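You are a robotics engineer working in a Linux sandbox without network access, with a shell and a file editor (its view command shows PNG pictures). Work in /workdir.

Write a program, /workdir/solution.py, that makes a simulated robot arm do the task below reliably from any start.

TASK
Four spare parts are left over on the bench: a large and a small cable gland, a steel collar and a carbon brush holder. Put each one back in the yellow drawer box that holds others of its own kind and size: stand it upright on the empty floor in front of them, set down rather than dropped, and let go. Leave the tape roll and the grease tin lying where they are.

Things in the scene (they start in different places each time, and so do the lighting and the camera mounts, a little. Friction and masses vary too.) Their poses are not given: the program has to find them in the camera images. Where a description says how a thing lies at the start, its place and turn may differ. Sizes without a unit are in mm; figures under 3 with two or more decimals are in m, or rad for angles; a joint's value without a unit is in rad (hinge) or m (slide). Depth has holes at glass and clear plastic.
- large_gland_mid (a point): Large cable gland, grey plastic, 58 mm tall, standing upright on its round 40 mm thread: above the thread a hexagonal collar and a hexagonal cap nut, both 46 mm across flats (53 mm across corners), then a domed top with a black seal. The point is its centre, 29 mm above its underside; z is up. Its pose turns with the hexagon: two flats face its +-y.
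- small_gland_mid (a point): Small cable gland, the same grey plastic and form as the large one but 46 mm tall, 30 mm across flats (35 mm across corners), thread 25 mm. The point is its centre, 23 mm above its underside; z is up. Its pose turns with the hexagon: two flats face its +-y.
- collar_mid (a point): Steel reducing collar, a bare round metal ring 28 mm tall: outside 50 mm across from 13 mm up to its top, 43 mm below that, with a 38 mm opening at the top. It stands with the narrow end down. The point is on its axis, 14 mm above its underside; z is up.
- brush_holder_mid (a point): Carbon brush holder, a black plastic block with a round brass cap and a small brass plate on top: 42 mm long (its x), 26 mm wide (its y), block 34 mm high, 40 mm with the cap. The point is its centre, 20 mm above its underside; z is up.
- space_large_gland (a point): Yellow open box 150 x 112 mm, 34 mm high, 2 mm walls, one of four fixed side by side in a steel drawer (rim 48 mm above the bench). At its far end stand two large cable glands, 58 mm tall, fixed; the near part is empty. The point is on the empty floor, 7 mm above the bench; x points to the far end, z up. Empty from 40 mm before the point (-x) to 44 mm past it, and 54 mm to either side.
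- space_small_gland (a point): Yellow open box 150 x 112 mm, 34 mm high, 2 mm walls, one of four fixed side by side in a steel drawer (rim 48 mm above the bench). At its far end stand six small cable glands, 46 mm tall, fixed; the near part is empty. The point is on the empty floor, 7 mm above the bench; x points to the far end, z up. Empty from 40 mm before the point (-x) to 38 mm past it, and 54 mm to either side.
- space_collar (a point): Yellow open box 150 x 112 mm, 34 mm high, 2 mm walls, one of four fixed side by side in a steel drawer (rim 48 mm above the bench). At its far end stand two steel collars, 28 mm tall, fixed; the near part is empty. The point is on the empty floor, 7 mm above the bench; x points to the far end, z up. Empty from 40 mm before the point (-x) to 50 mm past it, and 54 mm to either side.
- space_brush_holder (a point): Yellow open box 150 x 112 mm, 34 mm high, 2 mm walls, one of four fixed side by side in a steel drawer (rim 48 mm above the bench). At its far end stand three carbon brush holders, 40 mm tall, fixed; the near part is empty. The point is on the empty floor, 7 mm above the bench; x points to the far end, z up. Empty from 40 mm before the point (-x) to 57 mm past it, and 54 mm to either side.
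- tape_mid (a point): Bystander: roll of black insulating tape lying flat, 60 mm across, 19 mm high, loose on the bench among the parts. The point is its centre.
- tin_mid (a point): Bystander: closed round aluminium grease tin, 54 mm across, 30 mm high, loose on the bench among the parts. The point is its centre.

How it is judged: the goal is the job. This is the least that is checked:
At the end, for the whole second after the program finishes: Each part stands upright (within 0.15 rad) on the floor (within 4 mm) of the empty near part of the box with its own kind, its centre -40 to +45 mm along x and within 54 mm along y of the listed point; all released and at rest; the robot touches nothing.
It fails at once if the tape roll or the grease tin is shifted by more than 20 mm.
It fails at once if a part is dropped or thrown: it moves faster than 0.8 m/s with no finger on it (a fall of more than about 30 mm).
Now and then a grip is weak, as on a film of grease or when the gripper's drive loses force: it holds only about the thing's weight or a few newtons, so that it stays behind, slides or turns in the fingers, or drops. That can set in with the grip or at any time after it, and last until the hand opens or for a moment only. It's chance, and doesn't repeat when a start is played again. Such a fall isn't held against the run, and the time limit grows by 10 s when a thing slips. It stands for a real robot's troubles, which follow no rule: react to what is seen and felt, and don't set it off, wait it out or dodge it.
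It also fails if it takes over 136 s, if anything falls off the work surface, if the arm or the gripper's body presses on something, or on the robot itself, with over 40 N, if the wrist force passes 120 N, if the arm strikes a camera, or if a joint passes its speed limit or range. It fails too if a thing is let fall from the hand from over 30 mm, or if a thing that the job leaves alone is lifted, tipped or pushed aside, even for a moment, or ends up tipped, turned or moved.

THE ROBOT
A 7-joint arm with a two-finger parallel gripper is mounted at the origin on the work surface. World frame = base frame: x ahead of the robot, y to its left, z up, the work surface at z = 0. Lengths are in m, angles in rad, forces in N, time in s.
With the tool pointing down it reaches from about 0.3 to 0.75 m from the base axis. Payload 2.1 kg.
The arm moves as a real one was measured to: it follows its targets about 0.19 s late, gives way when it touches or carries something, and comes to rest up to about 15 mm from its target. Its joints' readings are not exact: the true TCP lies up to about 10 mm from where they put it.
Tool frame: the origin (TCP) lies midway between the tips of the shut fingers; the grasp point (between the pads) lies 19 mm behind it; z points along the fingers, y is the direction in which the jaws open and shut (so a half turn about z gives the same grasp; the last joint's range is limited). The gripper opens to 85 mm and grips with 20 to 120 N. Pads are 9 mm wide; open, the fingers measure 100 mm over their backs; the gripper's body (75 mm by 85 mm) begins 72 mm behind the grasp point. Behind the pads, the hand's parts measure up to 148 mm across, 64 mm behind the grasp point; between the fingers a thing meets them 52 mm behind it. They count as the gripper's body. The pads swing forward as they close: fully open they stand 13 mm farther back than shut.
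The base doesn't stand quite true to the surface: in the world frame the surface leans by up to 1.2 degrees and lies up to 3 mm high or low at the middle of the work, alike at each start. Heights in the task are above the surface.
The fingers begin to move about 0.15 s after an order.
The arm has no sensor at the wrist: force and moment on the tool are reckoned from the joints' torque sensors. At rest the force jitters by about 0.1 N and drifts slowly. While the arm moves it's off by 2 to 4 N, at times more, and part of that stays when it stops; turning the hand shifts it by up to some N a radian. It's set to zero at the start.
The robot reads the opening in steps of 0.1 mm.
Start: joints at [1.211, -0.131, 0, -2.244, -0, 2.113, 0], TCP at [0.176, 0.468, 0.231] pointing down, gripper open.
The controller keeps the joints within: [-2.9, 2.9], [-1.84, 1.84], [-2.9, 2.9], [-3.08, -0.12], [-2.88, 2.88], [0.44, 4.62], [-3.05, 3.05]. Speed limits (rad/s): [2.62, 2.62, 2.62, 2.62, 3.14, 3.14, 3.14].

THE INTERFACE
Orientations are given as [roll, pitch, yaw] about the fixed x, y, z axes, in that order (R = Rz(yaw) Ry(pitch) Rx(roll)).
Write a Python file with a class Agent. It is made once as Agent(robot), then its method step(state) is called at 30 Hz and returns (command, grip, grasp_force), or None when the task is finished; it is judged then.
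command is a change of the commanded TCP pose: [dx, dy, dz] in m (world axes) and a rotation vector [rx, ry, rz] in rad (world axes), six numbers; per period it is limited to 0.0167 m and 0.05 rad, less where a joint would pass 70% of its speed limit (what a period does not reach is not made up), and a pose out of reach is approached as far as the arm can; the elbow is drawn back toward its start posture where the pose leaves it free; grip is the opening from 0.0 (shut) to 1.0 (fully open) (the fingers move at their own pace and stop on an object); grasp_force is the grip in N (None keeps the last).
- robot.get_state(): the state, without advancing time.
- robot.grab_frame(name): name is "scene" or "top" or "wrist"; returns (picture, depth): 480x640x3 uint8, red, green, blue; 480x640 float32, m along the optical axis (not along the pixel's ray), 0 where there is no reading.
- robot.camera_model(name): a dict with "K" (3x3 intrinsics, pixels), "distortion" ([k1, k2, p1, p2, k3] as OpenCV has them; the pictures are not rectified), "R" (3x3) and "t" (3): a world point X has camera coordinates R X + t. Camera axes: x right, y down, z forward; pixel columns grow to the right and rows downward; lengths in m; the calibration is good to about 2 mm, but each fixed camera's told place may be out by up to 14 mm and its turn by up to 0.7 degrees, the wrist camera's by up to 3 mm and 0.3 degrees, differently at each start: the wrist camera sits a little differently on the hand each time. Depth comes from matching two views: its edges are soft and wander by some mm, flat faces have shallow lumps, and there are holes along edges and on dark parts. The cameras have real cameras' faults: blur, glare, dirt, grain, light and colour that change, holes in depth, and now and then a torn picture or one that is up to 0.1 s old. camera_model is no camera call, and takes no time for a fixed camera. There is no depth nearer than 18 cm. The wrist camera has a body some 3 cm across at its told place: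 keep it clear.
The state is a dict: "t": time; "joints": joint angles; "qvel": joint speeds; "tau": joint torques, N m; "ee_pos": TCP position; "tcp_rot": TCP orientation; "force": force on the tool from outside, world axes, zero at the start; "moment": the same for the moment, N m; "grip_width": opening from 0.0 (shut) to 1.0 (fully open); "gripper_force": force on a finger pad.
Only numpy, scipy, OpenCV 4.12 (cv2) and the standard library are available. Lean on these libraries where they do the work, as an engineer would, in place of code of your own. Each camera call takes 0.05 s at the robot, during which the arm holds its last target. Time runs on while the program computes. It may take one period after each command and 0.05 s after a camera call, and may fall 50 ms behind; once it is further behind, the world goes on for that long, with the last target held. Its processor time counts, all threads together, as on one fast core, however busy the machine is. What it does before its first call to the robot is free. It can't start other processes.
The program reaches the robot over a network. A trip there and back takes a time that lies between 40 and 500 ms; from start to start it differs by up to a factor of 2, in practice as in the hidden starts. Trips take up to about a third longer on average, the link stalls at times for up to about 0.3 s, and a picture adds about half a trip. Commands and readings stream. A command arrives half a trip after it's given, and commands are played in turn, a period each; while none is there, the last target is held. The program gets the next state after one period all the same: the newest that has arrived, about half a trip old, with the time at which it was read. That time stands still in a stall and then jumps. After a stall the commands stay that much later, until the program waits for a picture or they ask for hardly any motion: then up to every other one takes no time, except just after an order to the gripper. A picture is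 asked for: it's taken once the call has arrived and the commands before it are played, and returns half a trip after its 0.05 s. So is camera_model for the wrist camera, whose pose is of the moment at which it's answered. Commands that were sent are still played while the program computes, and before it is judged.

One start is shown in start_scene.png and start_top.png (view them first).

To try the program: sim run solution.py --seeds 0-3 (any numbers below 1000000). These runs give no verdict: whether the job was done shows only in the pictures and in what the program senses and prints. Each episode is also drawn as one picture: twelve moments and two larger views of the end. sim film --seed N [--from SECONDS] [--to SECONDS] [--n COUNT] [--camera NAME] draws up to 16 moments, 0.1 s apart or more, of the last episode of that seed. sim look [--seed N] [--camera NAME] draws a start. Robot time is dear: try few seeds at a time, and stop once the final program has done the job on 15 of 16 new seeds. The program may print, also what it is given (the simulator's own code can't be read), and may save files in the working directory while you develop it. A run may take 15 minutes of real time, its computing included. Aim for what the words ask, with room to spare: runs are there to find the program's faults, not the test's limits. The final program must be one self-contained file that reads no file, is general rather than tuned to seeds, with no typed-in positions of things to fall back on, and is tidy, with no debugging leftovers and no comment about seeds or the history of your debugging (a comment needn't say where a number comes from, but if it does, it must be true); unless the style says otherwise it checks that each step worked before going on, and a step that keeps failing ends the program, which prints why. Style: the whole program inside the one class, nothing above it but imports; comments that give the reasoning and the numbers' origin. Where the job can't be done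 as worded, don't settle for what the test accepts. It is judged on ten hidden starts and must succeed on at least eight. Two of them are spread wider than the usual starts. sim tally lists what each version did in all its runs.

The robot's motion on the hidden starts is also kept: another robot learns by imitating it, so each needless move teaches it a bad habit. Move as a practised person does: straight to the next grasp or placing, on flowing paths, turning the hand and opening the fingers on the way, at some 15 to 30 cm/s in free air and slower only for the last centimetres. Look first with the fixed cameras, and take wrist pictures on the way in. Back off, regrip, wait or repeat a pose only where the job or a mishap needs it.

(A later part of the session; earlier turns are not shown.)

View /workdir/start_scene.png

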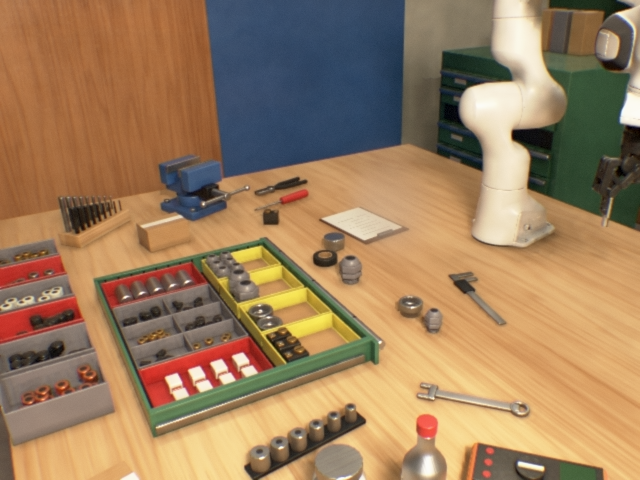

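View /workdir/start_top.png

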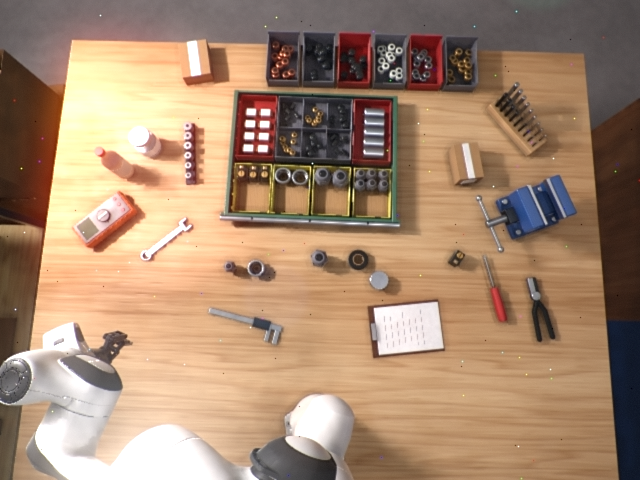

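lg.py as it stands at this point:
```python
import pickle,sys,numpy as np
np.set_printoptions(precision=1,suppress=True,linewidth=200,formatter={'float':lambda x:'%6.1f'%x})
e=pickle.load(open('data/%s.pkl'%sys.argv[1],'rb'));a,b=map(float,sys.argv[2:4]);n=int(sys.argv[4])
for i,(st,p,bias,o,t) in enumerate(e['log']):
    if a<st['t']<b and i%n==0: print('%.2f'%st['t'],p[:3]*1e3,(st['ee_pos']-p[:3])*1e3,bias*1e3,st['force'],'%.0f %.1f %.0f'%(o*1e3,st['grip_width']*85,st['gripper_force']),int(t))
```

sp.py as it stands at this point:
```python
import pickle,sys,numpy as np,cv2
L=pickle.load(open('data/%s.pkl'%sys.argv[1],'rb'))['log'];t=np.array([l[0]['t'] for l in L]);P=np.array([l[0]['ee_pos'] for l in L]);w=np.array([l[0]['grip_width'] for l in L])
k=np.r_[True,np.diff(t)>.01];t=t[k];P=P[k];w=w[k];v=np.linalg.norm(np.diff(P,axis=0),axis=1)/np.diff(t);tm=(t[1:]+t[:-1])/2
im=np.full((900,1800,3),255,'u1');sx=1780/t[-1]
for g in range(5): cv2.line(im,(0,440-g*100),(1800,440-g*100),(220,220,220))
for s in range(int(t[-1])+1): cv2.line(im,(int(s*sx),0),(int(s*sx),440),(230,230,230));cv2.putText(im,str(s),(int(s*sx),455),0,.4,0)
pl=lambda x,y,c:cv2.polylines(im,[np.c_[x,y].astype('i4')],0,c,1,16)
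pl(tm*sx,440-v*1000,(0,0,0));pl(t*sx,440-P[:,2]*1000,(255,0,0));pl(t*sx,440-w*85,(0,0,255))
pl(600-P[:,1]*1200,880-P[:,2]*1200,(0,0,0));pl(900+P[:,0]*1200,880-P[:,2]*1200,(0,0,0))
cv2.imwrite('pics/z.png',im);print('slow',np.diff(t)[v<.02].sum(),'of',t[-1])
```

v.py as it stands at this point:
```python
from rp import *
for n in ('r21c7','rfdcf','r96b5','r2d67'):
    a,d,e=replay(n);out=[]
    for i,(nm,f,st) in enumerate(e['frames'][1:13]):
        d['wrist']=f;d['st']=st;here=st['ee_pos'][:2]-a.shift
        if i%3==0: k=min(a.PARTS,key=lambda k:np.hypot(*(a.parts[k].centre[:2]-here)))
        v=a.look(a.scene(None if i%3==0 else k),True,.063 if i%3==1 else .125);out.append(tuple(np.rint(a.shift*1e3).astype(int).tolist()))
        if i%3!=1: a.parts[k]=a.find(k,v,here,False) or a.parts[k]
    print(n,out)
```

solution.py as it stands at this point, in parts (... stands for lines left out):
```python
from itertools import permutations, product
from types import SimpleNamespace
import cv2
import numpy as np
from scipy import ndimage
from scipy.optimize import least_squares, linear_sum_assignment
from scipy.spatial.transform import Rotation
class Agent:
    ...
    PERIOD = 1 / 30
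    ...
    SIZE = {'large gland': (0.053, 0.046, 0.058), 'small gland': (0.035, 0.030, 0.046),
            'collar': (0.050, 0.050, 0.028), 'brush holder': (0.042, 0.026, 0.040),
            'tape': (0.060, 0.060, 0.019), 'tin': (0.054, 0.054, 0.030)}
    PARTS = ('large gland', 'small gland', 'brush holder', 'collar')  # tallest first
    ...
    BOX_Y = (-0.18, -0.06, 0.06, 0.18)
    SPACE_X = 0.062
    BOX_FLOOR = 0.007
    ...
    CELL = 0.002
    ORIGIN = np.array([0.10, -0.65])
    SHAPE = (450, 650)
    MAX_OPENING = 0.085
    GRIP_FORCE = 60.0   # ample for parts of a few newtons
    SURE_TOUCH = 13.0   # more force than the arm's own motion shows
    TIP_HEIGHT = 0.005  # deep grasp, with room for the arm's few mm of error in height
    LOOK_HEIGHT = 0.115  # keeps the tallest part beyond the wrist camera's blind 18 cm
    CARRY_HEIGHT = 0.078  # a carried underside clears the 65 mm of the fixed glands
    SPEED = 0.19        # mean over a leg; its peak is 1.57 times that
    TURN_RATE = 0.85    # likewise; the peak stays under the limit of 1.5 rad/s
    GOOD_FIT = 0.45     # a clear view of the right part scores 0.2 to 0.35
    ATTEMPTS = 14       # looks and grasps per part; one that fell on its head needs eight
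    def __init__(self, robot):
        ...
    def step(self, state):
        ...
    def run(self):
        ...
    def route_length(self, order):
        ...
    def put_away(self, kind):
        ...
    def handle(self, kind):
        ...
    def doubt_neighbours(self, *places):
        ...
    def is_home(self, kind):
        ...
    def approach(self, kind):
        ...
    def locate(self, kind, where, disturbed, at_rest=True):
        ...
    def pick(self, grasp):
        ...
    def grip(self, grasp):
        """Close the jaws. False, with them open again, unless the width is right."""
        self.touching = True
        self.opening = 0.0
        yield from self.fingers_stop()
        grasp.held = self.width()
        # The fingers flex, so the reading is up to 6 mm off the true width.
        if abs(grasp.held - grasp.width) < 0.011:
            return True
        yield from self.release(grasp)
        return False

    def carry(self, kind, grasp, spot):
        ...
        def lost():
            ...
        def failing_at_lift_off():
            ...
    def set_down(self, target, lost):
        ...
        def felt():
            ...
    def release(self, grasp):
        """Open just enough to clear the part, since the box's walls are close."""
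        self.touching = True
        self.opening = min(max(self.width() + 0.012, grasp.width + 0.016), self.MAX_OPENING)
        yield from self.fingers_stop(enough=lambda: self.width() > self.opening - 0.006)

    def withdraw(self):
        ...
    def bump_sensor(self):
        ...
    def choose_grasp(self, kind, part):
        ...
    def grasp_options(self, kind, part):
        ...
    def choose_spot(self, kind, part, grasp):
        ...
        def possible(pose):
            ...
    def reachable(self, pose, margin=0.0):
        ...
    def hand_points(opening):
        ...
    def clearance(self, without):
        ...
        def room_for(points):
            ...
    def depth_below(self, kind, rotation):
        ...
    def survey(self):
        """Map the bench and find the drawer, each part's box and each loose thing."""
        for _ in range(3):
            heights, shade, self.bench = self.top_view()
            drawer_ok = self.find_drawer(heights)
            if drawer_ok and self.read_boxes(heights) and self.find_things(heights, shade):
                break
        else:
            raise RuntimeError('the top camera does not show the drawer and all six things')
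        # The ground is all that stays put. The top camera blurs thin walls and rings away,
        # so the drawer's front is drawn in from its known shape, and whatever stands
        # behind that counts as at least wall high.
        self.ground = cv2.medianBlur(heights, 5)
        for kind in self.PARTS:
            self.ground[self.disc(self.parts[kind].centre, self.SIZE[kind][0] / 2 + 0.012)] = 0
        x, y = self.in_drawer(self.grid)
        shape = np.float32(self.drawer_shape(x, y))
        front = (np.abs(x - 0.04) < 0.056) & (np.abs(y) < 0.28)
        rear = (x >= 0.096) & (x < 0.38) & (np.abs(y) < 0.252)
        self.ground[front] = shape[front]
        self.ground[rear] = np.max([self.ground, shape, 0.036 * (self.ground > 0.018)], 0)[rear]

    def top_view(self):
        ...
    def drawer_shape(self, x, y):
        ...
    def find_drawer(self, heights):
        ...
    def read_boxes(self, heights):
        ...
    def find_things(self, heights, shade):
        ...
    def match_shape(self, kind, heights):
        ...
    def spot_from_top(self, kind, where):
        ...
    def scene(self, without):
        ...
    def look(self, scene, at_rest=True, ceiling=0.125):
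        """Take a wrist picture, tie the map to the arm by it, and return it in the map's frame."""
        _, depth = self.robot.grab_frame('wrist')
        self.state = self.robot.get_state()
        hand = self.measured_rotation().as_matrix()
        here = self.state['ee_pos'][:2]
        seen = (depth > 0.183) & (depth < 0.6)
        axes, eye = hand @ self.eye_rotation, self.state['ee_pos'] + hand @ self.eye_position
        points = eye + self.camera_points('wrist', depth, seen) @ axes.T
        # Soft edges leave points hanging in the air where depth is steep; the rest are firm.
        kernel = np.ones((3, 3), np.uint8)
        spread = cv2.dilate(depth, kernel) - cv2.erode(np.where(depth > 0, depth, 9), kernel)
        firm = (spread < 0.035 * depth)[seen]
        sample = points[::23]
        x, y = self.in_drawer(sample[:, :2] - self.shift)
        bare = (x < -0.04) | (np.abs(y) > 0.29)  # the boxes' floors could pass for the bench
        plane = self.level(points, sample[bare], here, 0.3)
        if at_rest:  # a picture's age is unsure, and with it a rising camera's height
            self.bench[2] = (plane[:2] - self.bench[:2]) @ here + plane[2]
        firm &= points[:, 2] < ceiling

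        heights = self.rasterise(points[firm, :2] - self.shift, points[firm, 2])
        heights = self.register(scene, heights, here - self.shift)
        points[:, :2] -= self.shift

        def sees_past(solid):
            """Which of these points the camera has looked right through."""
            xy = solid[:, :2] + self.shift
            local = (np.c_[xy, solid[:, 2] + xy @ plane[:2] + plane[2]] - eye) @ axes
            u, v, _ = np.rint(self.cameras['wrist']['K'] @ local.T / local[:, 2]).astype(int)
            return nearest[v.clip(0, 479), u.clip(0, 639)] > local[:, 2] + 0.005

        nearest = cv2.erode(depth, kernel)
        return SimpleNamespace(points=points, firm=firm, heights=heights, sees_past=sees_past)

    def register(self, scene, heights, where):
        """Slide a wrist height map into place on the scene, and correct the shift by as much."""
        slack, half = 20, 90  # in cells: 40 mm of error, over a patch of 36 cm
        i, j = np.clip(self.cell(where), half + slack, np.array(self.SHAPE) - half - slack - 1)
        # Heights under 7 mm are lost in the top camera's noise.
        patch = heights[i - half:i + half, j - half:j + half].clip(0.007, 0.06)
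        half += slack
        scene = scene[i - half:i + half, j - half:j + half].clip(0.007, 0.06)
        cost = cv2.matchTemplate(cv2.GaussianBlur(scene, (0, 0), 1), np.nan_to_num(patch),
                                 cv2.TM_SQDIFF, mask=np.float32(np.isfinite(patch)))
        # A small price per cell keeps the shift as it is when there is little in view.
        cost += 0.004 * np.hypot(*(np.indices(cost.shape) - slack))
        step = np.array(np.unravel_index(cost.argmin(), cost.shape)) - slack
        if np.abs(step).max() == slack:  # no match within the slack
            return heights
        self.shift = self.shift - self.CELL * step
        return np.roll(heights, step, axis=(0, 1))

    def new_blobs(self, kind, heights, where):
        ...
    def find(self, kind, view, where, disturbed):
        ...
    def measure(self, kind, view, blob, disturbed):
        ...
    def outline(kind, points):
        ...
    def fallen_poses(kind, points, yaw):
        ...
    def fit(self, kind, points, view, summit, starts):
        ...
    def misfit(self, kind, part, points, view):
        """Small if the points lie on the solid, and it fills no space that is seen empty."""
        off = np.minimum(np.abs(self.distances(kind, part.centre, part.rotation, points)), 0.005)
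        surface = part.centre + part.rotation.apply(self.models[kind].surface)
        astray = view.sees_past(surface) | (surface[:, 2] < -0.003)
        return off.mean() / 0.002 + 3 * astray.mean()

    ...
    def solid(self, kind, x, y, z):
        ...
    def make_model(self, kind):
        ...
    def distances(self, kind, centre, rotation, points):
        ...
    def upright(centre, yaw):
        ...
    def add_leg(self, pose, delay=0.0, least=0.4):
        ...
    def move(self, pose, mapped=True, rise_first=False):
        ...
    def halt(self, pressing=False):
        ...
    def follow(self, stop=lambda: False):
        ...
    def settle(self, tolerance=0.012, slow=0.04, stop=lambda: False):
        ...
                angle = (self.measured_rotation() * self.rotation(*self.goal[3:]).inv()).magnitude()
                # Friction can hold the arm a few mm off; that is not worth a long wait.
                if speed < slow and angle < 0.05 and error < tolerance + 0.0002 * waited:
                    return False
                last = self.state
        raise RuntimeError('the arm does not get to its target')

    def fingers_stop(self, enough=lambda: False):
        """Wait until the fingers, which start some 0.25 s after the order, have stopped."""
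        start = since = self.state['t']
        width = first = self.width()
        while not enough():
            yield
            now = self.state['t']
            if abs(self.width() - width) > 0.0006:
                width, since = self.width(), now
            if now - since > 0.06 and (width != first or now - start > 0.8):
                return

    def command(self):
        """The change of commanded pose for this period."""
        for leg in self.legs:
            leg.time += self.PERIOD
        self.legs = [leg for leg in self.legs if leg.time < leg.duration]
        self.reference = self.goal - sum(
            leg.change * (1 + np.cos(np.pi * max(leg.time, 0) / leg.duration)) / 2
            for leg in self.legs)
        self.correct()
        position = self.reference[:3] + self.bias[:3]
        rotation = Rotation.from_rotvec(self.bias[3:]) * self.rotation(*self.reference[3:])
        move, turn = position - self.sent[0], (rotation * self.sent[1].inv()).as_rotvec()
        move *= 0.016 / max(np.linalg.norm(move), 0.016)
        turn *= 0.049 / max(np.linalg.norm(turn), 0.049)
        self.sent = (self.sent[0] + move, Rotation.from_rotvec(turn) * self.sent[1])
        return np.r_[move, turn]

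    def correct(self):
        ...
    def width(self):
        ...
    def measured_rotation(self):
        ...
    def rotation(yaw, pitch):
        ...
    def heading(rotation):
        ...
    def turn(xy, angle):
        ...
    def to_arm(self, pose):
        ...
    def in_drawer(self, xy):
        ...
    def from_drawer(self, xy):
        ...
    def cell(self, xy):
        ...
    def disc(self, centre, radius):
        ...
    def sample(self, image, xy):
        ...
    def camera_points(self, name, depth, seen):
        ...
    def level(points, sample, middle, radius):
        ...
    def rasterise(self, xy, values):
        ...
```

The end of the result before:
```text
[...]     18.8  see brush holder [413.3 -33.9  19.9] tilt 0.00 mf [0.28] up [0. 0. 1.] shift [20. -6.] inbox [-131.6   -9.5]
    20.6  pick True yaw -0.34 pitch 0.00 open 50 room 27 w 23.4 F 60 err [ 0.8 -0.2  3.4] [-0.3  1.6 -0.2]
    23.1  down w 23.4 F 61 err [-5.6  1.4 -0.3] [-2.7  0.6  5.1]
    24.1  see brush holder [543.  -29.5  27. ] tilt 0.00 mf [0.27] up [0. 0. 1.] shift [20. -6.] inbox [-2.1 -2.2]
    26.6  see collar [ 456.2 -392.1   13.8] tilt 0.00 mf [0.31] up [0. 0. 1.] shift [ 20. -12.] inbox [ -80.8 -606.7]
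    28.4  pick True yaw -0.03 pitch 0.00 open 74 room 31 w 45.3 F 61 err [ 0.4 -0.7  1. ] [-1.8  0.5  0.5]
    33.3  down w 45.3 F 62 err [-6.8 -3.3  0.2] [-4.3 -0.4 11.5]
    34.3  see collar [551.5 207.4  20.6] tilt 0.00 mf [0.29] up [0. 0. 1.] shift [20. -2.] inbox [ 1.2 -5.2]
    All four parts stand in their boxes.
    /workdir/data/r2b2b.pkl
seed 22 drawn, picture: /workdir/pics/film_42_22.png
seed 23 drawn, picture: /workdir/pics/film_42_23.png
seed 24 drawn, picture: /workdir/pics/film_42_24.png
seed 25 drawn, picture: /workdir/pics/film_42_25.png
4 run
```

```bash
cd /workdir; cat > p1.py <<'E'
exec(open('p.py').read())
between("        heights = self.rasterise(points[firm","        # Heights under 7 mm",'''        def behind(places):
            """How far past these places of the map the camera sees; NaN where it is blind."""
            xy = places[..., :2] + self.shift
            z = places[..., 2:] + xy @ plane[:2, None] + plane[2]
            local = (np.concatenate([xy, z], axis=-1) - eye) @ axes
            pixel = np.rint(local @ self.cameras['wrist']['K'].T / local[..., 2:]).astype(int)
            return nearest[pixel[..., 1].clip(0, 479), pixel[..., 0].clip(0, 639)] - local[..., 2]

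        nearest[nearest > 8] = np.nan
        heights = self.rasterise(points[firm, :2] - self.shift, points[firm, 2])
        heights = self.register(scene, heights, here - self.shift, behind)
        points[:, :2] -= self.shift
        return SimpleNamespace(points=points, firm=firm, heights=heights, behind=behind)

    def register(self, scene, heights, where, behind):
        """Slide a wrist height map into place on the scene, and correct the shift by as much."""
        slack, half = 20, 90  # in cells: 40 mm of error, over a patch of 36 cm
        i, j = np.clip(self.cell(where), half + slack, np.array(self.SHAPE) - half - slack - 1)
        window = np.s_[i - half:i + half, j - half:j + half]
''')
rep("        patch = heights[i - half:i + half, j - half:j + half].clip(0.007, 0.06)\n",'''        patch = heights[window].clip(0.007, 0.06)
        # Bench seen under the drawer's bar must not count as bare where the hand hides the bar.
        hidden = np.isnan(behind(np.dstack([self.grid[window], np.full_like(patch, 0.05)])))
        patch[hidden & (patch < 0.035)] = np.nan
''')
rep("spread = cv2.dilate(depth, kernel) - cv2.erode(np.where(depth > 0, depth, 9), kernel)","nearest = cv2.erode(np.where(depth > 0, depth, 9), kernel)")
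rep("firm = (spread < 0.035 * depth)[seen]","firm = (cv2.dilate(depth, kernel) - nearest < 0.035 * depth)[seen]")
rep("view.sees_past(surface) |","(view.behind(surface) > 0.005) |")
open('solution.py','w').write(s)
E
python3 p1.py; cat >> v.py <<'E'
a,d,e=replay('r165f');k='brush holder';a.parts['collar'].centre[:2]=a.spaces['collar'];a.shift=np.array([.012,.002])
def show():
    o=a.grasp_options
    for opt in list(o(k,a.parts[k])):
        a.grasp_options=lambda *x:[opt];g=a.choose_grasp(k,a.parts[k]);print(np.round([opt[0],g.opening,g.room*1e3,g.score*1e3],2))
    a.grasp_options=o
a.goal[3]=0;show();nm,f,st=e['frames'][4];d['wrist']=f;d['st']=st;v=a.look(a.scene(None));a.parts[k]=a.find(k,v,a.parts[k].centre[:2],False);a.goal[3]=st['tcp_rot'][2];print(a.goal[3]);show()
i,j=a.cell(a.parts[k].centre[:2]);cv2.imwrite('pics/z.png',cv2.resize(np.hstack([dv(x[i-50:i+50,j-50:j+50],-.005,.06) for x in (a.scene(None),a.parts[k].surroundings)]),None,fx=6,fy=6,interpolation=0))
E
sed -i "s/('r21c7','rfdcf','r96b5','r2d67')/('r21c7','rfdcf','r96b5','r165f','rd7bc')/" v.py; python3 v.py; python3 lg.py r3e50 21.1 23.6 2
```

View /workdir/pics/z.png

```text
r21c7 [(20, -14), (20, -16), (20, -16), (20, -18), (18, -16), (18, -16), (18, -20), (18, -20), (16, -20), (22, -20), (20, -14), (20, -12)]
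rfdcf [(-6, -10), (-6, -16), (-6, -16), (-4, -18), (-6, -16), (-6, -14), (-6, -12), (-8, -12), (-6, -12), (-4, -12), (-6, -14), (-6, -14)]
r96b5 [(12, 12), (10, 8), (10, 6), (12, 10), (10, 8), (8, 6), (10, 6), (10, 8), (10, 10), (12, 14), (12, 14), (12, 14)]
r165f [(12, 8), (10, 2), (12, 2), (12, 4), (12, 2), (12, 2), (12, 0), (12, 2), (12, 4), (12, 6), (12, 0), (12, -2)]
rd7bc [(6, 10), (4, 10), (4, 10), (4, 6), (6, 6), (6, 6), (6, 6), (6, 8), (4, 8), (4, 8), (4, 10), (4, 10)]
[ 0.26  0.05 10.5  26.58]
[  1.83   0.07   1.   -10.2 ]
[-1.31  0.07  1.   -7.15]
0.2541151867646221
[0.09 0.05 1.   1.64]
[ 1.66  0.07  9.79 17.  ]
[-1.48  0.07  9.79 16.44]
21.12 [ 410.2 -137.4    7.4] [  -1.7   -0.8    3.6] [   6.3   -2.2    1.9   -0.5  -14.9   -8.0] [  -0.3    2.3   -1.6] 0 54.0 0 1
21.12 [ 410.2 -137.4    7.4] [  -1.7   -0.8    3.6] [   6.3   -2.2    1.9   -0.5  -14.9   -8.0] [  -0.3    2.3   -1.6] 0 54.0 0 1
21.12 [ 410.2 -137.4    7.4] [  -1.7   -0.8    3.6] [   6.3   -2.2    1.9   -0.5  -14.9   -8.0] [  -0.3    2.3   -1.6] 0 54.0 0 1
21.35 [ 410.2 -137.4    7.4] [  -0.4   -0.8    4.5] [   6.3   -2.2    1.9   -0.5  -14.9   -8.0] [  -0.6    1.4   -1.3] 0 31.0 62 1
21.41 [ 410.2 -137.4    7.4] [   0.5   -1.3    5.0] [   6.3   -2.2    1.9   -0.5  -14.9   -8.0] [  -0.6    1.0   -1.0] 0 31.0 61 1
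21.48 [ 410.2 -137.4    9.6] [   0.3   -1.3    2.4] [   6.2   -1.8    0.8    0.7  -13.5   -9.9] [  -0.2    1.3   -0.9] 0 31.0 61 0
21.55 [ 410.2 -137.4   16.0] [   0.2   -1.1   -4.2] [   6.2   -1.7    0.3    1.4  -12.7  -11.1] [   0.1    0.5    0.5] 0 31.0 61 0
21.62 [ 410.2 -137.4   15.7] [   0.2   -1.0   -3.9] [   6.2   -1.5    0.0    1.9  -12.1  -12.1] [  -0.2    1.4   -0.4] 0 33.1 11 0
21.68 [ 410.2 -137.4   14.6] [   0.1   -0.9   -3.1] [   6.2   -1.5   -0.2    2.3  -11.7  -12.8] [   0.0    1.3   -0.6] 0 33.4 4 0
21.75 [ 410.2 -137.4   13.0] [  -0.1   -0.7   -1.8] [   6.2   -1.4   -0.3    2.5  -11.4  -13.4] [  -0.6    1.1    0.2] 0 33.4 4 0
21.82 [ 410.2 -137.4   11.3] [  -0.1   -0.7   -0.0] [   6.2   -1.4    0.1    2.9  -10.9  -14.2] [  -0.2    1.2   -0.1] 0 33.4 4 0
21.88 [ 410.2 -137.4    9.5] [  -0.1   -0.7    1.7] [   6.3   -1.3    0.6    3.3  -10.4  -14.9] [   0.1    1.7   -0.5] 0 33.4 4 0
21.95 [ 410.2 -137.4    8.2] [   0.3   -0.8    3.2] [   6.2   -1.1    0.9    3.6   -9.7  -15.3] [  -0.2    1.0   -0.7] 0 33.4 3 0
22.02 [ 410.2 -137.4    7.5] [   1.1   -0.9    4.3] [   6.0   -1.0    1.0    4.0   -8.9  -15.5] [   0.2    1.4   -0.4] 0 33.4 3 0
22.08 [ 410.2 -137.4    7.4] [   1.6   -0.8    4.6] [   5.7   -0.9    0.9    4.4   -8.0  -15.6] [   1.5    1.3    0.3] 0 33.4 3 0
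22.15 [ 410.2 -137.4    7.4] [   1.7   -0.7    4.7] [   5.6   -0.9    0.7    4.6   -7.5  -15.6] [   1.2    2.9    0.2] 46 33.4 3 1
22.22 [ 410.2 -137.4    7.4] [   1.8   -0.5    4.7] [   5.6   -0.9    0.7    4.6   -7.5  -15.6] [   1.6    3.3    0.4] 46 33.4 3 1
22.28 [ 410.2 -137.4    7.4] [   1.7   -0.4    4.5] [   5.6   -0.9    0.7    4.6   -7.5  -15.6] [   1.9    2.9    0.1] 46 33.4 3 1
22.35 [ 410.2 -137.4    7.4] [   1.5   -0.3    4.2] [   5.6   -0.9    0.7    4.6   -7.5  -15.6] [   1.6    2.7    0.0] 46 33.4 3 1
22.42 [ 410.2 -137.4    7.4] [   1.1   -0.1    3.7] [   5.6   -0.9    0.7    4.6   -7.5  -15.6] [   0.6    3.1    0.4] 46 33.4 4 1
22.48 [ 410.2 -137.4    7.4] [   0.8    0.0    3.2] [   5.6   -0.9    0.7    4.6   -7.5  -15.6] [   0.2    3.2    1.3] 46 33.4 4 1
22.55 [ 410.2 -137.4    7.4] [   0.6    0.1    2.9] [   5.6   -0.9    0.7    4.6   -7.5  -15.6] [   0.6    2.7    0.9] 46 33.4 4 1
22.62 [ 410.2 -137.4    7.4] [   0.5    0.2    2.7] [   5.6   -0.9    0.7    4.6   -7.5  -15.6] [   0.3    3.1    0.4] 46 39.3 0 1
22.68 [ 410.2 -137.4    7.4] [   0.3    0.3    2.5] [   5.6   -0.9    0.7    4.6   -7.5  -15.6] [   0.6    2.6   -0.2] 0 45.8 0 1
22.75 [ 410.2 -137.4    7.4] [   0.3    0.3    2.3] [   5.6   -0.9    0.7    4.6   -7.5  -15.6] [   0.6    2.3   -0.3] 58 46.0 0 1
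22.82 [ 410.2 -137.4    7.4] [   0.2    0.4    2.3] [   5.6   -0.9    0.7    4.6   -7.5  -15.6] [   0.4    2.7   -0.7] 58 46.0 0 1
22.88 [ 410.2 -137.4    7.4] [   0.2    0.5    2.2] [   5.6   -0.9    0.7    4.6   -7.5  -15.6] [   0.3    2.9   -0.5] 58 46.0 0 1
22.95 [ 410.2 -137.4    7.4] [   0.2    0.5    2.2] [   5.6   -0.9    0.7    4.6   -7.5  -15.6] [   0.8    3.0   -0.2] 58 46.0 0 1
23.02 [ 410.2 -137.4    7.4] [   0.2    0.6    2.2] [   5.6   -0.9    0.7    4.6   -7.5  -15.6] [   0.5    3.0   -0.4] 58 46.0 0 1
23.08 [ 410.2 -137.4    7.4] [   0.2    0.6    2.2] [   5.6   -0.9    0.7    4.6   -7.5  -15.6] [   0.8    2.9   -0.3] 58 44.6 0 1
23.15 [ 410.2 -137.4    7.4] [   0.2    0.6    2.2] [   5.6   -0.9    0.7    4.6   -7.5  -15.6] [   0.9    3.0   -0.4] 58 35.1 0 1
23.22 [ 410.2 -137.4    7.4] [   0.5    0.6    2.3] [   5.6   -0.9    0.7    4.6   -7.5  -15.6] [   1.4    2.7    0.4] 58 38.8 0 1
23.28 [ 410.2 -137.4    7.4] [   0.5    0.6    2.3] [   5.6   -0.9    0.7    4.6   -7.5  -15.6] [   1.4    2.7    0.3] 58 48.6 0 1
23.35 [ 410.2 -137.4   10.9] [   0.5    0.7   -1.4] [   5.5   -1.0    0.3    4.1   -6.9  -14.9] [   1.5    2.6    0.4] 58 57.4 0 0
23.42 [ 410.2 -137.4   21.2] [   0.5    0.7  -11.6] [   5.4   -1.2    0.1    3.8   -6.4  -14.4] [   0.9    2.9    0.1] 58 58.0 0 0
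23.48 [ 410.2 -137.4   36.9] [   0.5    0.7  -27.3] [   5.4   -1.2    0.1    3.6   -6.1  -14.0] [   0.8    2.4    0.4] 58 58.0 0 0
23.55 [ 410.2 -137.4   55.8] [   0.5    0.8  -46.2] [   5.3   -1.3    0.1    3.4   -5.9  -13.8] [   0.7    2.7    0.7] 58 58.0 0 0
```

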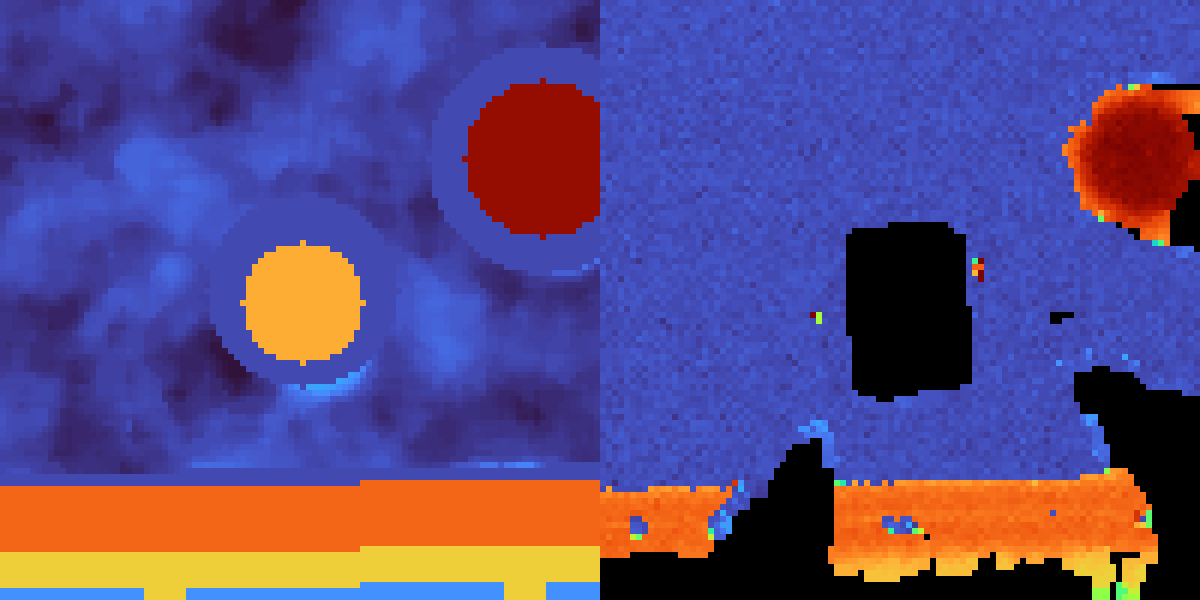

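```bash
cd /workdir; cat > p1.py <<'E'
exec(open('p.py').read())
rep('''        firm = (cv2.dilate(depth, kernel) - nearest < 0.035 * depth)[seen]
''','''        by_hand = cv2.dilate(cv2.erode(np.uint8(depth == 0), kernel, iterations=4), kernel,
                             iterations=7)
        firm = ((cv2.dilate(depth, kernel) - nearest < 0.035 * depth) & (by_hand == 0))[seen]
''')
rep("        # Soft edges leave points hanging in the air where depth is steep; the rest are firm.","        # Soft edges leave points hanging in the air where depth is steep, and along the\n        # fingers, which are too near to have any; the rest are firm.")
between("        patch = heights[window].clip","        half += slack",'''        patch = heights[window]
        # Bench seen under the drawer's bar must not count as bare where the hand hides the bar.
        hidden = np.isnan(behind(np.dstack([self.grid[window], np.full_like(patch, 0.05)])))
        patch[hidden & (patch < 0.025)] = np.nan
        patch = patch.clip(0.007, 0.06)  # under 7 mm, the top camera has only noise
''')
rep("        # Heights under 7 mm are lost in the top camera's noise.\n","")
rep("self.SIZE[kind][0] / 2 + 0.012)] = 0","self.SIZE[kind][0] / 2 + 0.015)] = 0")
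between("    def fingers_stop","    def command",'''    def wait_for(self, condition, seconds):
        start = self.state['t']
        while not condition() and self.state['t'] - start < seconds:
            yield

''')
rep('''        yield from self.fingers_stop()
        grasp.held = self.width()
''','''        yield from self.wait_for(
            lambda: self.state['gripper_force'] > 1 or self.width() < 0.003, 1.5)
        grasp.held = np.inf
        while grasp.held - self.width() > 0.001:
            grasp.held = self.width()
            yield from self.wait_for(lambda: False, 0.05)
''')
rep('''        yield from self.fingers_stop(enough=lambda: self.width() > self.opening - 0.006)
''','''        before = self.width()
        yield from self.wait_for(lambda: self.width() > self.opening - 0.006, 1.5)
        if self.width() < min(before + 0.003, self.opening - 0.006):
            raise RuntimeError('the fingers do not open')
''')
open('solution.py','w').write(s)
E
python3 p1.py; python3 v.py; cat solution.py | sed -n 1,420p
```

```text
r21c7 [(20, -14), (20, -16), (20, -16), (20, -18), (18, -16), (20, -16), (18, -16), (18, -20), (16, -20), (22, -20), (20, -14), (20, -12)]
rfdcf [(-4, -10), (-6, -16), (-6, -16), (-4, -18), (-6, -16), (-6, -14), (-6, -12), (-8, -12), (-6, -12), (-4, -12), (-6, -14), (-6, -14)]
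r96b5 [(12, 10), (10, 8), (10, 6), (12, 10), (10, 8), (8, 6), (10, 6), (10, 8), (10, 10), (12, 14), (12, 14), (12, 14)]
r165f [(12, 8), (10, 2), (12, 2), (12, 4), (12, 0), (12, 2), (12, 0), (12, 2), (12, 4), (12, 6), (12, 0), (12, -2)]
rd7bc [(6, 10), (6, 10), (4, 10), (4, 6), (6, 6), (6, 6), (6, 8), (6, 8), (4, 8), (6, 8), (4, 10), (4, 10)]
[ 0.26  0.05 10.5  26.58]
[ 1.83  0.07 15.   16.3 ]
[-1.31  0.07 15.   19.35]
0.2541151867646221
[ 0.09  0.05 17.39 28.14]
[ 1.66  0.07  9.79 17.  ]
[-1.48  0.07  9.79 16.44]
from itertools import permutations, product
from types import SimpleNamespace

import cv2
import numpy as np
from scipy import ndimage
from scipy.optimize import least_squares, linear_sum_assignment
from scipy.spatial.transform import Rotation


class Agent:
    """Puts four spare parts back into their drawer boxes.

    One top picture gives a height map of the bench, with the drawer, the boxes'
    contents and the loose things. Plans are made in that map's frame (x, y, height
    over the bench). Neither that camera nor the arm is true to better than 10 mm, so
    on the way in to each grasp and placing a wrist picture is laid over the map; it
    ties the map to the arm just there. Shapes are told by depth, since the light
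    ranges from black to washed out.

    The job is a generator that yields once per control period.
    A hand pose is [x, y, z, yaw, pitch], with pitch about the jaws' axis.
    """

    PERIOD = 1 / 30

    # Length, width and height from the task; a gland's length is across its corners.
    SIZE = {'large gland': (0.053, 0.046, 0.058), 'small gland': (0.035, 0.030, 0.046),
            'collar': (0.050, 0.050, 0.028), 'brush holder': (0.042, 0.026, 0.040),
            'tape': (0.060, 0.060, 0.019), 'tin': (0.054, 0.054, 0.030)}
    PARTS = ('large gland', 'small gland', 'brush holder', 'collar')  # tallest first

    # The drawer's frame has its origin at the middle of the front bar, x inward.
    # Measured in wrist depth: the boxes' centre lines, and how far in the task's point lies.
    BOX_Y = (-0.18, -0.06, 0.06, 0.18)
    SPACE_X = 0.062
    BOX_FLOOR = 0.007

    # The map covers all that the arm can reach in front of it, in 2 mm cells.
    CELL = 0.002
    ORIGIN = np.array([0.10, -0.65])
    SHAPE = (450, 650)

    MAX_OPENING = 0.085
    GRIP_FORCE = 60.0   # ample for parts of a few newtons
    SURE_TOUCH = 13.0   # more force than the arm's own motion shows
    TIP_HEIGHT = 0.005  # deep grasp, with room for the arm's few mm of error in height
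    LOOK_HEIGHT = 0.115  # keeps the tallest part beyond the wrist camera's blind 18 cm
    CARRY_HEIGHT = 0.078  # a carried underside clears the 65 mm of the fixed glands
    SPEED = 0.19        # mean over a leg; its peak is 1.57 times that
    TURN_RATE = 0.85    # likewise; the peak stays under the limit of 1.5 rad/s
    GOOD_FIT = 0.45     # a clear view of the right part scores 0.2 to 0.35
    ATTEMPTS = 14       # looks and grasps per part; one that fell on its head needs eight

    def __init__(self, robot):
        self.models = {kind: self.make_model(kind) for kind in self.SIZE}
        self.grid = self.ORIGIN + self.CELL * np.moveaxis(np.indices(self.SHAPE), 0, -1)
        self.robot = robot
        self.rays = {}
        self.state = robot.get_state()
        self.home = np.r_[self.state['ee_pos'], self.state['tcp_rot'][2], 0.0]

        # The wrist camera's pose on the hand is taken once, while the arm is at rest.
        self.cameras = {name: robot.camera_model(name) for name in ('top', 'wrist')}
        wrist, hand = self.cameras['wrist'], self.measured_rotation()
        self.eye_rotation = hand.inv().as_matrix() @ wrist['R'].T
        self.eye_position = hand.inv().apply(-wrist['R'].T @ wrist['t'] - self.home[:3])

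        self.reference = self.home.copy()  # where the hand should be now
        self.goal = self.home.copy()       # where it will be when all legs are done
        self.legs = []
        self.bias = np.zeros(6)            # added to the reference so that the arm meets it
        self.history = [np.r_[self.state['t'], self.reference, self.bias, self.home[:3]]]
        self.touching = False
        self.sent = (self.home[:3].copy(), hand)
        self.opening = self.MAX_OPENING
        self.shift = np.zeros(2)           # arm frame minus map frame, at the last look
        self.job = self.run()

    def step(self, state):
        self.state = state
        try:
            next(self.job)
        except StopIteration:
            return None
        except RuntimeError as reason:
            print('Stopped:', reason)
            return None
        return self.command(), min(self.opening / self.MAX_OPENING, 1.0), self.GRIP_FORCE

    # ------------------------------------------------------------------ the job

    def run(self):
        self.survey()
        self.to_do = list(min(permutations(self.PARTS), key=self.route_length))
        while self.to_do:
            yield from self.put_away(self.to_do[0])
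            self.to_do.pop(0)
        yield from self.settle()
        print('All four parts stand in their boxes.')

    def route_length(self, order):
        stops = [self.home[:2]]
        for kind in order:
            stops += [self.parts[kind].centre[:2], self.spaces[kind]]
        return np.linalg.norm(np.diff(stops, axis=0), axis=1).sum()

    def put_away(self, kind):
        """Each step acts on the part as it was last seen, and ends by seeing it again."""
        for _ in range(self.ATTEMPTS):
            if not self.parts[kind].exact:
                yield from self.approach(kind)
            elif not self.is_home(kind):
                yield from self.handle(kind)
            if self.is_home(kind):
                return
        raise RuntimeError(f'the {kind} is not in its box after {self.ATTEMPTS} steps')

    def handle(self, kind):
        """Move a standing part to its box, or get a fallen one a step nearer to standing."""
        part = self.parts[kind]
        grasp = self.choose_grasp(kind, part)
        if grasp.room < -0.0015:  # the map's edges are no sharper than that
            raise RuntimeError(f'there is no room for the fingers around the {kind}')
        spot = self.choose_spot(kind, part, grasp) if part.tilt else None
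        done = yield from self.pick(grasp)
        if done:
            done = yield from self.carry(kind, grasp, spot)
        where = self.state['ee_pos'][:2] - self.shift
        yield from self.withdraw()
        if done and spot is None:
            # All went as planned, so a glance on the way up is check enough.
            yield from self.locate(kind, where, disturbed=False, at_rest=False)
            return
        print(f'The {kind}', 'had fallen and was set down anew.' if done else 'is not in the hand.')
        self.opening = self.MAX_OPENING
        self.move([*where, self.LOOK_HEIGHT, self.goal[3], 0.0])
        yield from self.settle()
        yield from self.locate(kind, where, disturbed=True)
        if not done:
            self.doubt_neighbours(where, self.parts[kind].centre[:2])

    def doubt_neighbours(self, *places):
        """Parts already put away are looked at again if a falling one may have hit them."""
        for kind, part in self.parts.items():
            if kind not in self.to_do and np.hypot(*(places - part.centre[:2]).T).min() < 0.09:
                part.exact = False
                self.to_do.insert(1, kind)

    def is_home(self, kind):
        """Upright on its box's floor, well inside the task's bounds."""
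        part = self.parts[kind]
        x, y = self.turn(part.centre[:2] - self.spaces[kind], -self.drawer[2])
        lift = part.centre[2] - self.SIZE[kind][2] / 2 - self.BOX_FLOOR
        return part.tilt == 0 and abs(lift) < 0.004 and abs(x) < 0.033 and abs(y) < 0.045

    def approach(self, kind):
        """Fly over the part, turning and opening on the way, and measure it from there."""
        part = self.parts[kind]
        yaw = self.goal[3]
        if part.tilt == 0:
            grasp = self.choose_grasp(kind, part)
            yaw, self.opening = grasp.pose[3], grasp.opening
        height = max(self.LOOK_HEIGHT, part.centre[2] + 0.085)
        self.move([*part.centre[:2], height, yaw, 0.0])
        yield from self.settle()
        yield from self.locate(kind, part.centre[:2], part.disturbed)

    def locate(self, kind, where, disturbed, at_rest=True):
        """Update the part's pose: from here, else from higher up, else by the top camera."""
        in_place = at_rest and not disturbed
        for attempt in range(4):
            if attempt == 2:
                self.opening = self.MAX_OPENING
                self.move([*where, 0.20, self.drawer[2], 0.0])
            elif attempt == 3:
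                self.move(self.home, mapped=False)
                yield from self.settle()
                where = self.spot_from_top(kind, where)
                self.move([*where, 0.16, self.drawer[2], 0.0])
            if attempt:
                yield from self.settle()
                disturbed = at_rest = True
            view = self.look(self.scene(without=None if in_place else kind), at_rest)
            part = self.find(kind, view, where, disturbed)
            if part is not None:
                # Exact enough to grasp by only if seen from above, with the arm at rest.
                offset = part.centre[:2] + self.shift - self.state['ee_pos'][:2]
                part.exact = at_rest and np.hypot(*offset) < 0.05
                self.parts[kind] = part
                return
        raise RuntimeError(f'the {kind} cannot be found')

    def pick(self, grasp):
        """Go down and grip. False, with the fingers open again, if that fails."""
        self.opening = grasp.opening
        target = self.to_arm(grasp.pose)
        # The hand is lined up by the time the fingers get down beside the part.
        across = self.add_leg(np.r_[target[:2], self.goal[2], target[3:]], least=0.3)
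        delay = max(across - (0.1 if target[4] else 0.45), 0.0)
        delay += self.add_leg(target + [0, 0, 0.02, 0, 0], delay, least=0.7)
        self.add_leg(target, delay - 0.35, least=0.6)
        # The last mm are covered while the order to close is on its way.
        if (yield from self.settle(tolerance=0.004, slow=0.07, stop=self.bump_sensor())):
            self.halt(pressing=True)
            return False
        if not (yield from self.grip(grasp)):
            return False
        grasp.too_high = self.state['ee_pos'][2] - target[2]
        return True

    def grip(self, grasp):
        """Close the jaws. False, with them open again, unless the width is right."""
        self.touching = True
        self.opening = 0.0
        yield from self.wait_for(
            lambda: self.state['gripper_force'] > 1 or self.width() < 0.003, 1.5)
        grasp.held = np.inf
        while grasp.held - self.width() > 0.001:
            grasp.held = self.width()
            yield from self.wait_for(lambda: False, 0.05)
        # The fingers flex, so the reading is up to 6 mm off the true width.
        if abs(grasp.held - grasp.width) < 0.011:
            return True
        yield from self.release(grasp)
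        return False

    def carry(self, kind, grasp, spot):
        """Take the part to its box, or to a spot on the bench, and set it down.

        False if it did not get there.
        """
        def lost():
            # The jaws close on nothing; a hexagon that turns onto its flats gives only 7 mm.
            return self.width() < grasp.held - 0.012

        def failing_at_lift_off():
            weak = self.state['gripper_force'] < 0.6 * self.GRIP_FORCE
            return weak and np.hypot(*(self.reference - start)[:2]) < 0.008

        pose = spot
        if spot is None:
            pose = np.r_[self.spaces[kind], self.BOX_FLOOR + grasp.above, self.drawer[2], 0.0]
        start, scene = self.goal.copy(), self.scene(without=kind)
        tallest = self.sample(cv2.dilate(scene, np.ones((35, 35), np.uint8)),
                              np.linspace(grasp.pose[:2], pose[:2], 40)).max()
        underside = max(self.CARRY_HEIGHT, tallest + 0.012, grasp.pose[2] - grasp.above + 0.05)
        over = np.r_[pose[:2], underside + max(grasp.above, pose[2] - self.BOX_FLOOR), pose[3:]]

        for regrips_left in (2, 1, 0):
            self.touching = False
            self.move(over, rise_first=True)
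            troubled = yield from self.settle(
                stop=lambda: lost() or (regrips_left and failing_at_lift_off()))
            if not troubled:
                break
            self.halt()
            if not lost():
                # A grip that gives way so early would drop the part: back down, grip anew.
                print(f'The grip on the {kind} is weak; gripping again.')
                bumped = self.bump_sensor()
                self.add_leg(start, least=0.5)
                if (yield from self.settle(stop=lambda: lost() or bumped())):
                    self.halt(pressing=True)
            if lost():
                return False
            yield from self.release(grasp)
            if not (yield from self.grip(grasp)):
                return False

        if spot is None:
            self.look(scene, ceiling=underside - 0.015)
        yield from self.set_down(self.to_arm(pose) + [0, 0, grasp.too_high, 0, 0], lost)
        if lost():
            return False
        yield from self.release(grasp)
        return True

    def set_down(self, target, lost):
        """Lower until the floor is felt, or the part is lost."""
        def felt():
            # Motion alone reads as 2 to 4 N, so a light touch counts only near the floor.
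            near = self.state['ee_pos'][2] < target[2] + 0.005
            return self.state['force'][2] - unloaded > (4.5 if near else self.SURE_TOUCH)

        unloaded = self.state['force'][2]
        self.add_leg(np.r_[target[:2], self.goal[2], target[3:]], least=0.3)
        quick = self.add_leg(target + [0, 0, 0.010, 0, 0], least=0.65)
        # The last stretch is slow and aims under the floor, which is known to a few mm.
        self.add_leg(target - [0, 0, 0.020, 0, 0], delay=quick - 0.4, least=1.25)
        stopped = yield from self.settle(tolerance=0.03, stop=lambda: lost() or felt())
        if not stopped and self.state['ee_pos'][2] < target[2] - 0.015:
            raise RuntimeError('no floor was felt where the part should stand')
        self.halt(pressing=True)

    def release(self, grasp):
        """Open just enough to clear the part, since the box's walls are close."""
        self.touching = True
        self.opening = min(max(self.width() + 0.012, grasp.width + 0.016), self.MAX_OPENING)
        before = self.width()
        yield from self.wait_for(lambda: self.width() > self.opening - 0.006, 1.5)
        if self.width() < min(before + 0.003, self.opening - 0.006):
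            raise RuntimeError('the fingers do not open')

    def withdraw(self):
        """Straight up, to where the wrist camera has depth."""
        self.touching = False
        height = self.to_arm([*(self.goal[:2] - self.shift), self.LOOK_HEIGHT, 0, 0])[2]
        self.add_leg(np.r_[self.goal[:2], height, self.goal[3:]], least=0.1)
        yield from self.follow()

    def bump_sensor(self):
        """A function that tells whether the hand has since come down on something."""
        unloaded = self.state['force'][2]
        return lambda: self.state['force'][2] - unloaded > self.SURE_TOUCH

    # ----------------------------------------------------------------- planning

    def choose_grasp(self, kind, part):
        """Of the grasps the shape allows, a roomy one that needs little turning.

        The hand cannot lie flat on the bench, so a fallen part is taken with the hand
        leaning 45 degrees one way and stood up with it leaning the other way. Where
        there is no room to lean, the part is first moved into the open as it lies.
        """
        room_for = self.clearance(kind)
        bottom = part.centre[2] - self.depth_below(kind, part.rotation)
        options = []
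        for yaw, width, pitch, swing in self.grasp_options(kind, part):
            hand = self.rotation(yaw, pitch)
            # The pads' line goes through the part's centre, as deep as the floor allows.
            # A part that lies awkwardly may also be taken less deep, or off centre.
            deep = min((part.centre[2] - bottom - self.TIP_HEIGHT) / np.cos(pitch), 0.024)
            offsets = [(0, 0, deep)]
            if part.tilt:
                offsets = [(aside, 0, depth) for depth in (min(deep, 0.016), 0.007)
                           for aside in ((0,) if swing else (0, -0.007, 0.007))]
            for offset, margin in product(offsets, (0.024, 0.016, 0.010, 0.006)):
                pose = np.r_[part.centre + hand.apply(offset), yaw, pitch]
                opening = min(width + margin, self.MAX_OPENING)
                room = room_for(pose[:3] + hand.apply(self.hand_points(opening))).min()
                turning = abs(yaw - self.goal[3]) + abs(yaw - self.drawer[2])
                # 8 mm of room is twice the usual error; beyond that, other things count.
                score = 3 * min(room, 0.008, margin / 2) + min(room, margin / 2) / 2
                score += 0.1 * (offset[2] - width) - 0.4 * abs(offset[0]) - 0.003 * turning
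                if swing and min(room, margin / 2) > 0.006:
                    score += 0.05
                if self.reachable(pose):
                    options.append(SimpleNamespace(
                        pose=pose, width=width, opening=opening, room=room, swing=swing,
                        above=pose[2] - bottom, offset=offset, score=score))
        if not options:
            raise RuntimeError(f'the {kind} is out of reach')
        return max(options, key=lambda option: option.score)

    def grasp_options(self, kind, part):
        """Yields yaw, width between the jaws, pitch, and the pitch to add while carrying."""
        length, width, height = self.SIZE[kind]
        up, heading = part.rotation.apply([0, 0, 1]), self.heading(part.rotation)
        lying = 0.3 < part.tilt < np.pi - 0.3
        if lying:
            # Jaws square to its axis can right it; jaws on its ends can only move it.
            jaws = np.cross(up, [0, 0, 1]) / np.sin(part.tilt)
            across = np.ptp(part.rotation.apply(self.models[kind].surface) @ jaws)
            heading, widths = np.arctan2(up[1], up[0]), [across, height] * 2
        else:
            widths = {'brush holder': [width, length] * 2, 'collar': [width] * 24}.get(
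                kind, [width] * 6)
        for k, span in enumerate(widths):
            yaw = (heading + 2 * np.pi * k / len(widths) + np.pi) % (2 * np.pi) - np.pi
            if abs(yaw) > 1.95:  # keeps the last joint in range all over the bench
                continue
            yield yaw, span, 0.0, 0.0
            if part.tilt and not (lying and k % 2):
                # A part on its head is first turned onto its side.
                angle = part.tilt if part.tilt < 1.8 else part.tilt - np.pi / 2
                toward = np.copysign(1, up[:2] @ [np.cos(yaw), np.sin(yaw)])
                for sign in (toward,) if lying else (1, -1):
                    yield yaw, span, sign * angle / 2, -sign * angle

    def choose_spot(self, kind, part, grasp):
        """The hand's pose for setting a fallen part down at the nearest open place."""
        def possible(pose):
            points = pose[:3] + self.rotation(*pose[3:]).apply(self.hand_points(0.075))
            return self.reachable(pose, margin=0.1) and room_for(points).min() > 0.012

        room_for = self.clearance(kind)
        pitch = grasp.pose[4] + grasp.swing
        in_hand = self.rotation(*grasp.pose[3:]).inv() * part.rotation
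        height = self.depth_below(kind, self.rotation(0, pitch) * in_hand)
        spots = self.grid[::12, ::12].reshape(-1, 2)
        spots = spots[(np.abs(np.hypot(*spots.T) - 0.49) < 0.09) & (np.abs(spots[:, 1]) < 0.35)]
        crowding = np.maximum(0.065 - room_for(np.c_[spots, np.zeros(len(spots))]), 0)
        cost = np.hypot(*(spots - part.centre[:2]).T) + 20 * crowding
        yaws = sorted(np.r_[grasp.pose[3], np.linspace(-1.8, 1.8, 13)],
                      key=lambda yaw: abs(yaw - grasp.pose[3]))
        for spot, yaw in product(spots[np.argsort(cost)[:60]], yaws):
            hand, centre = self.rotation(yaw, pitch), np.r_[spot, height]
            poses = [np.r_[centre + hand.apply(grasp.offset), yaw, pitch]]
            up = (hand * in_hand).apply([0, 0, 1])
            if abs(up[2]) < 0.7:  # still on its side: the leaning grasp must be possible next
                poses.append(np.r_[centre - 0.01 * up, np.arctan2(up[1], up[0]), np.pi / 4])
            if all(map(possible, poses)):
                return poses[0]
        raise RuntimeError(f'there is no open place to stand the {kind} up')

    def reachable(self, pose, margin=0.0):
        """The task's reach of 0.3 to 0.75 m, applied to the wrist, some 0.29 m up the tool.

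        A tool that points far outward comes in line with the forearm, where the wrist
        has to spin round.
        """
        tool = self.rotation(*pose[3:]).apply([0, 0, 1])
        wrist = np.hypot(*(pose[:2] - 0.29 * tool[:2]))
        outward = tool[:2] @ pose[:2] / np.hypot(*pose[:2])
        inner, outer = 0.29 + margin / 5, (0.70 if pose[4] else 0.77) - margin / 5
        return outward < 0.3 - 2 * margin and inner < wrist < outer

    @staticmethod
    def hand_points(opening):
```

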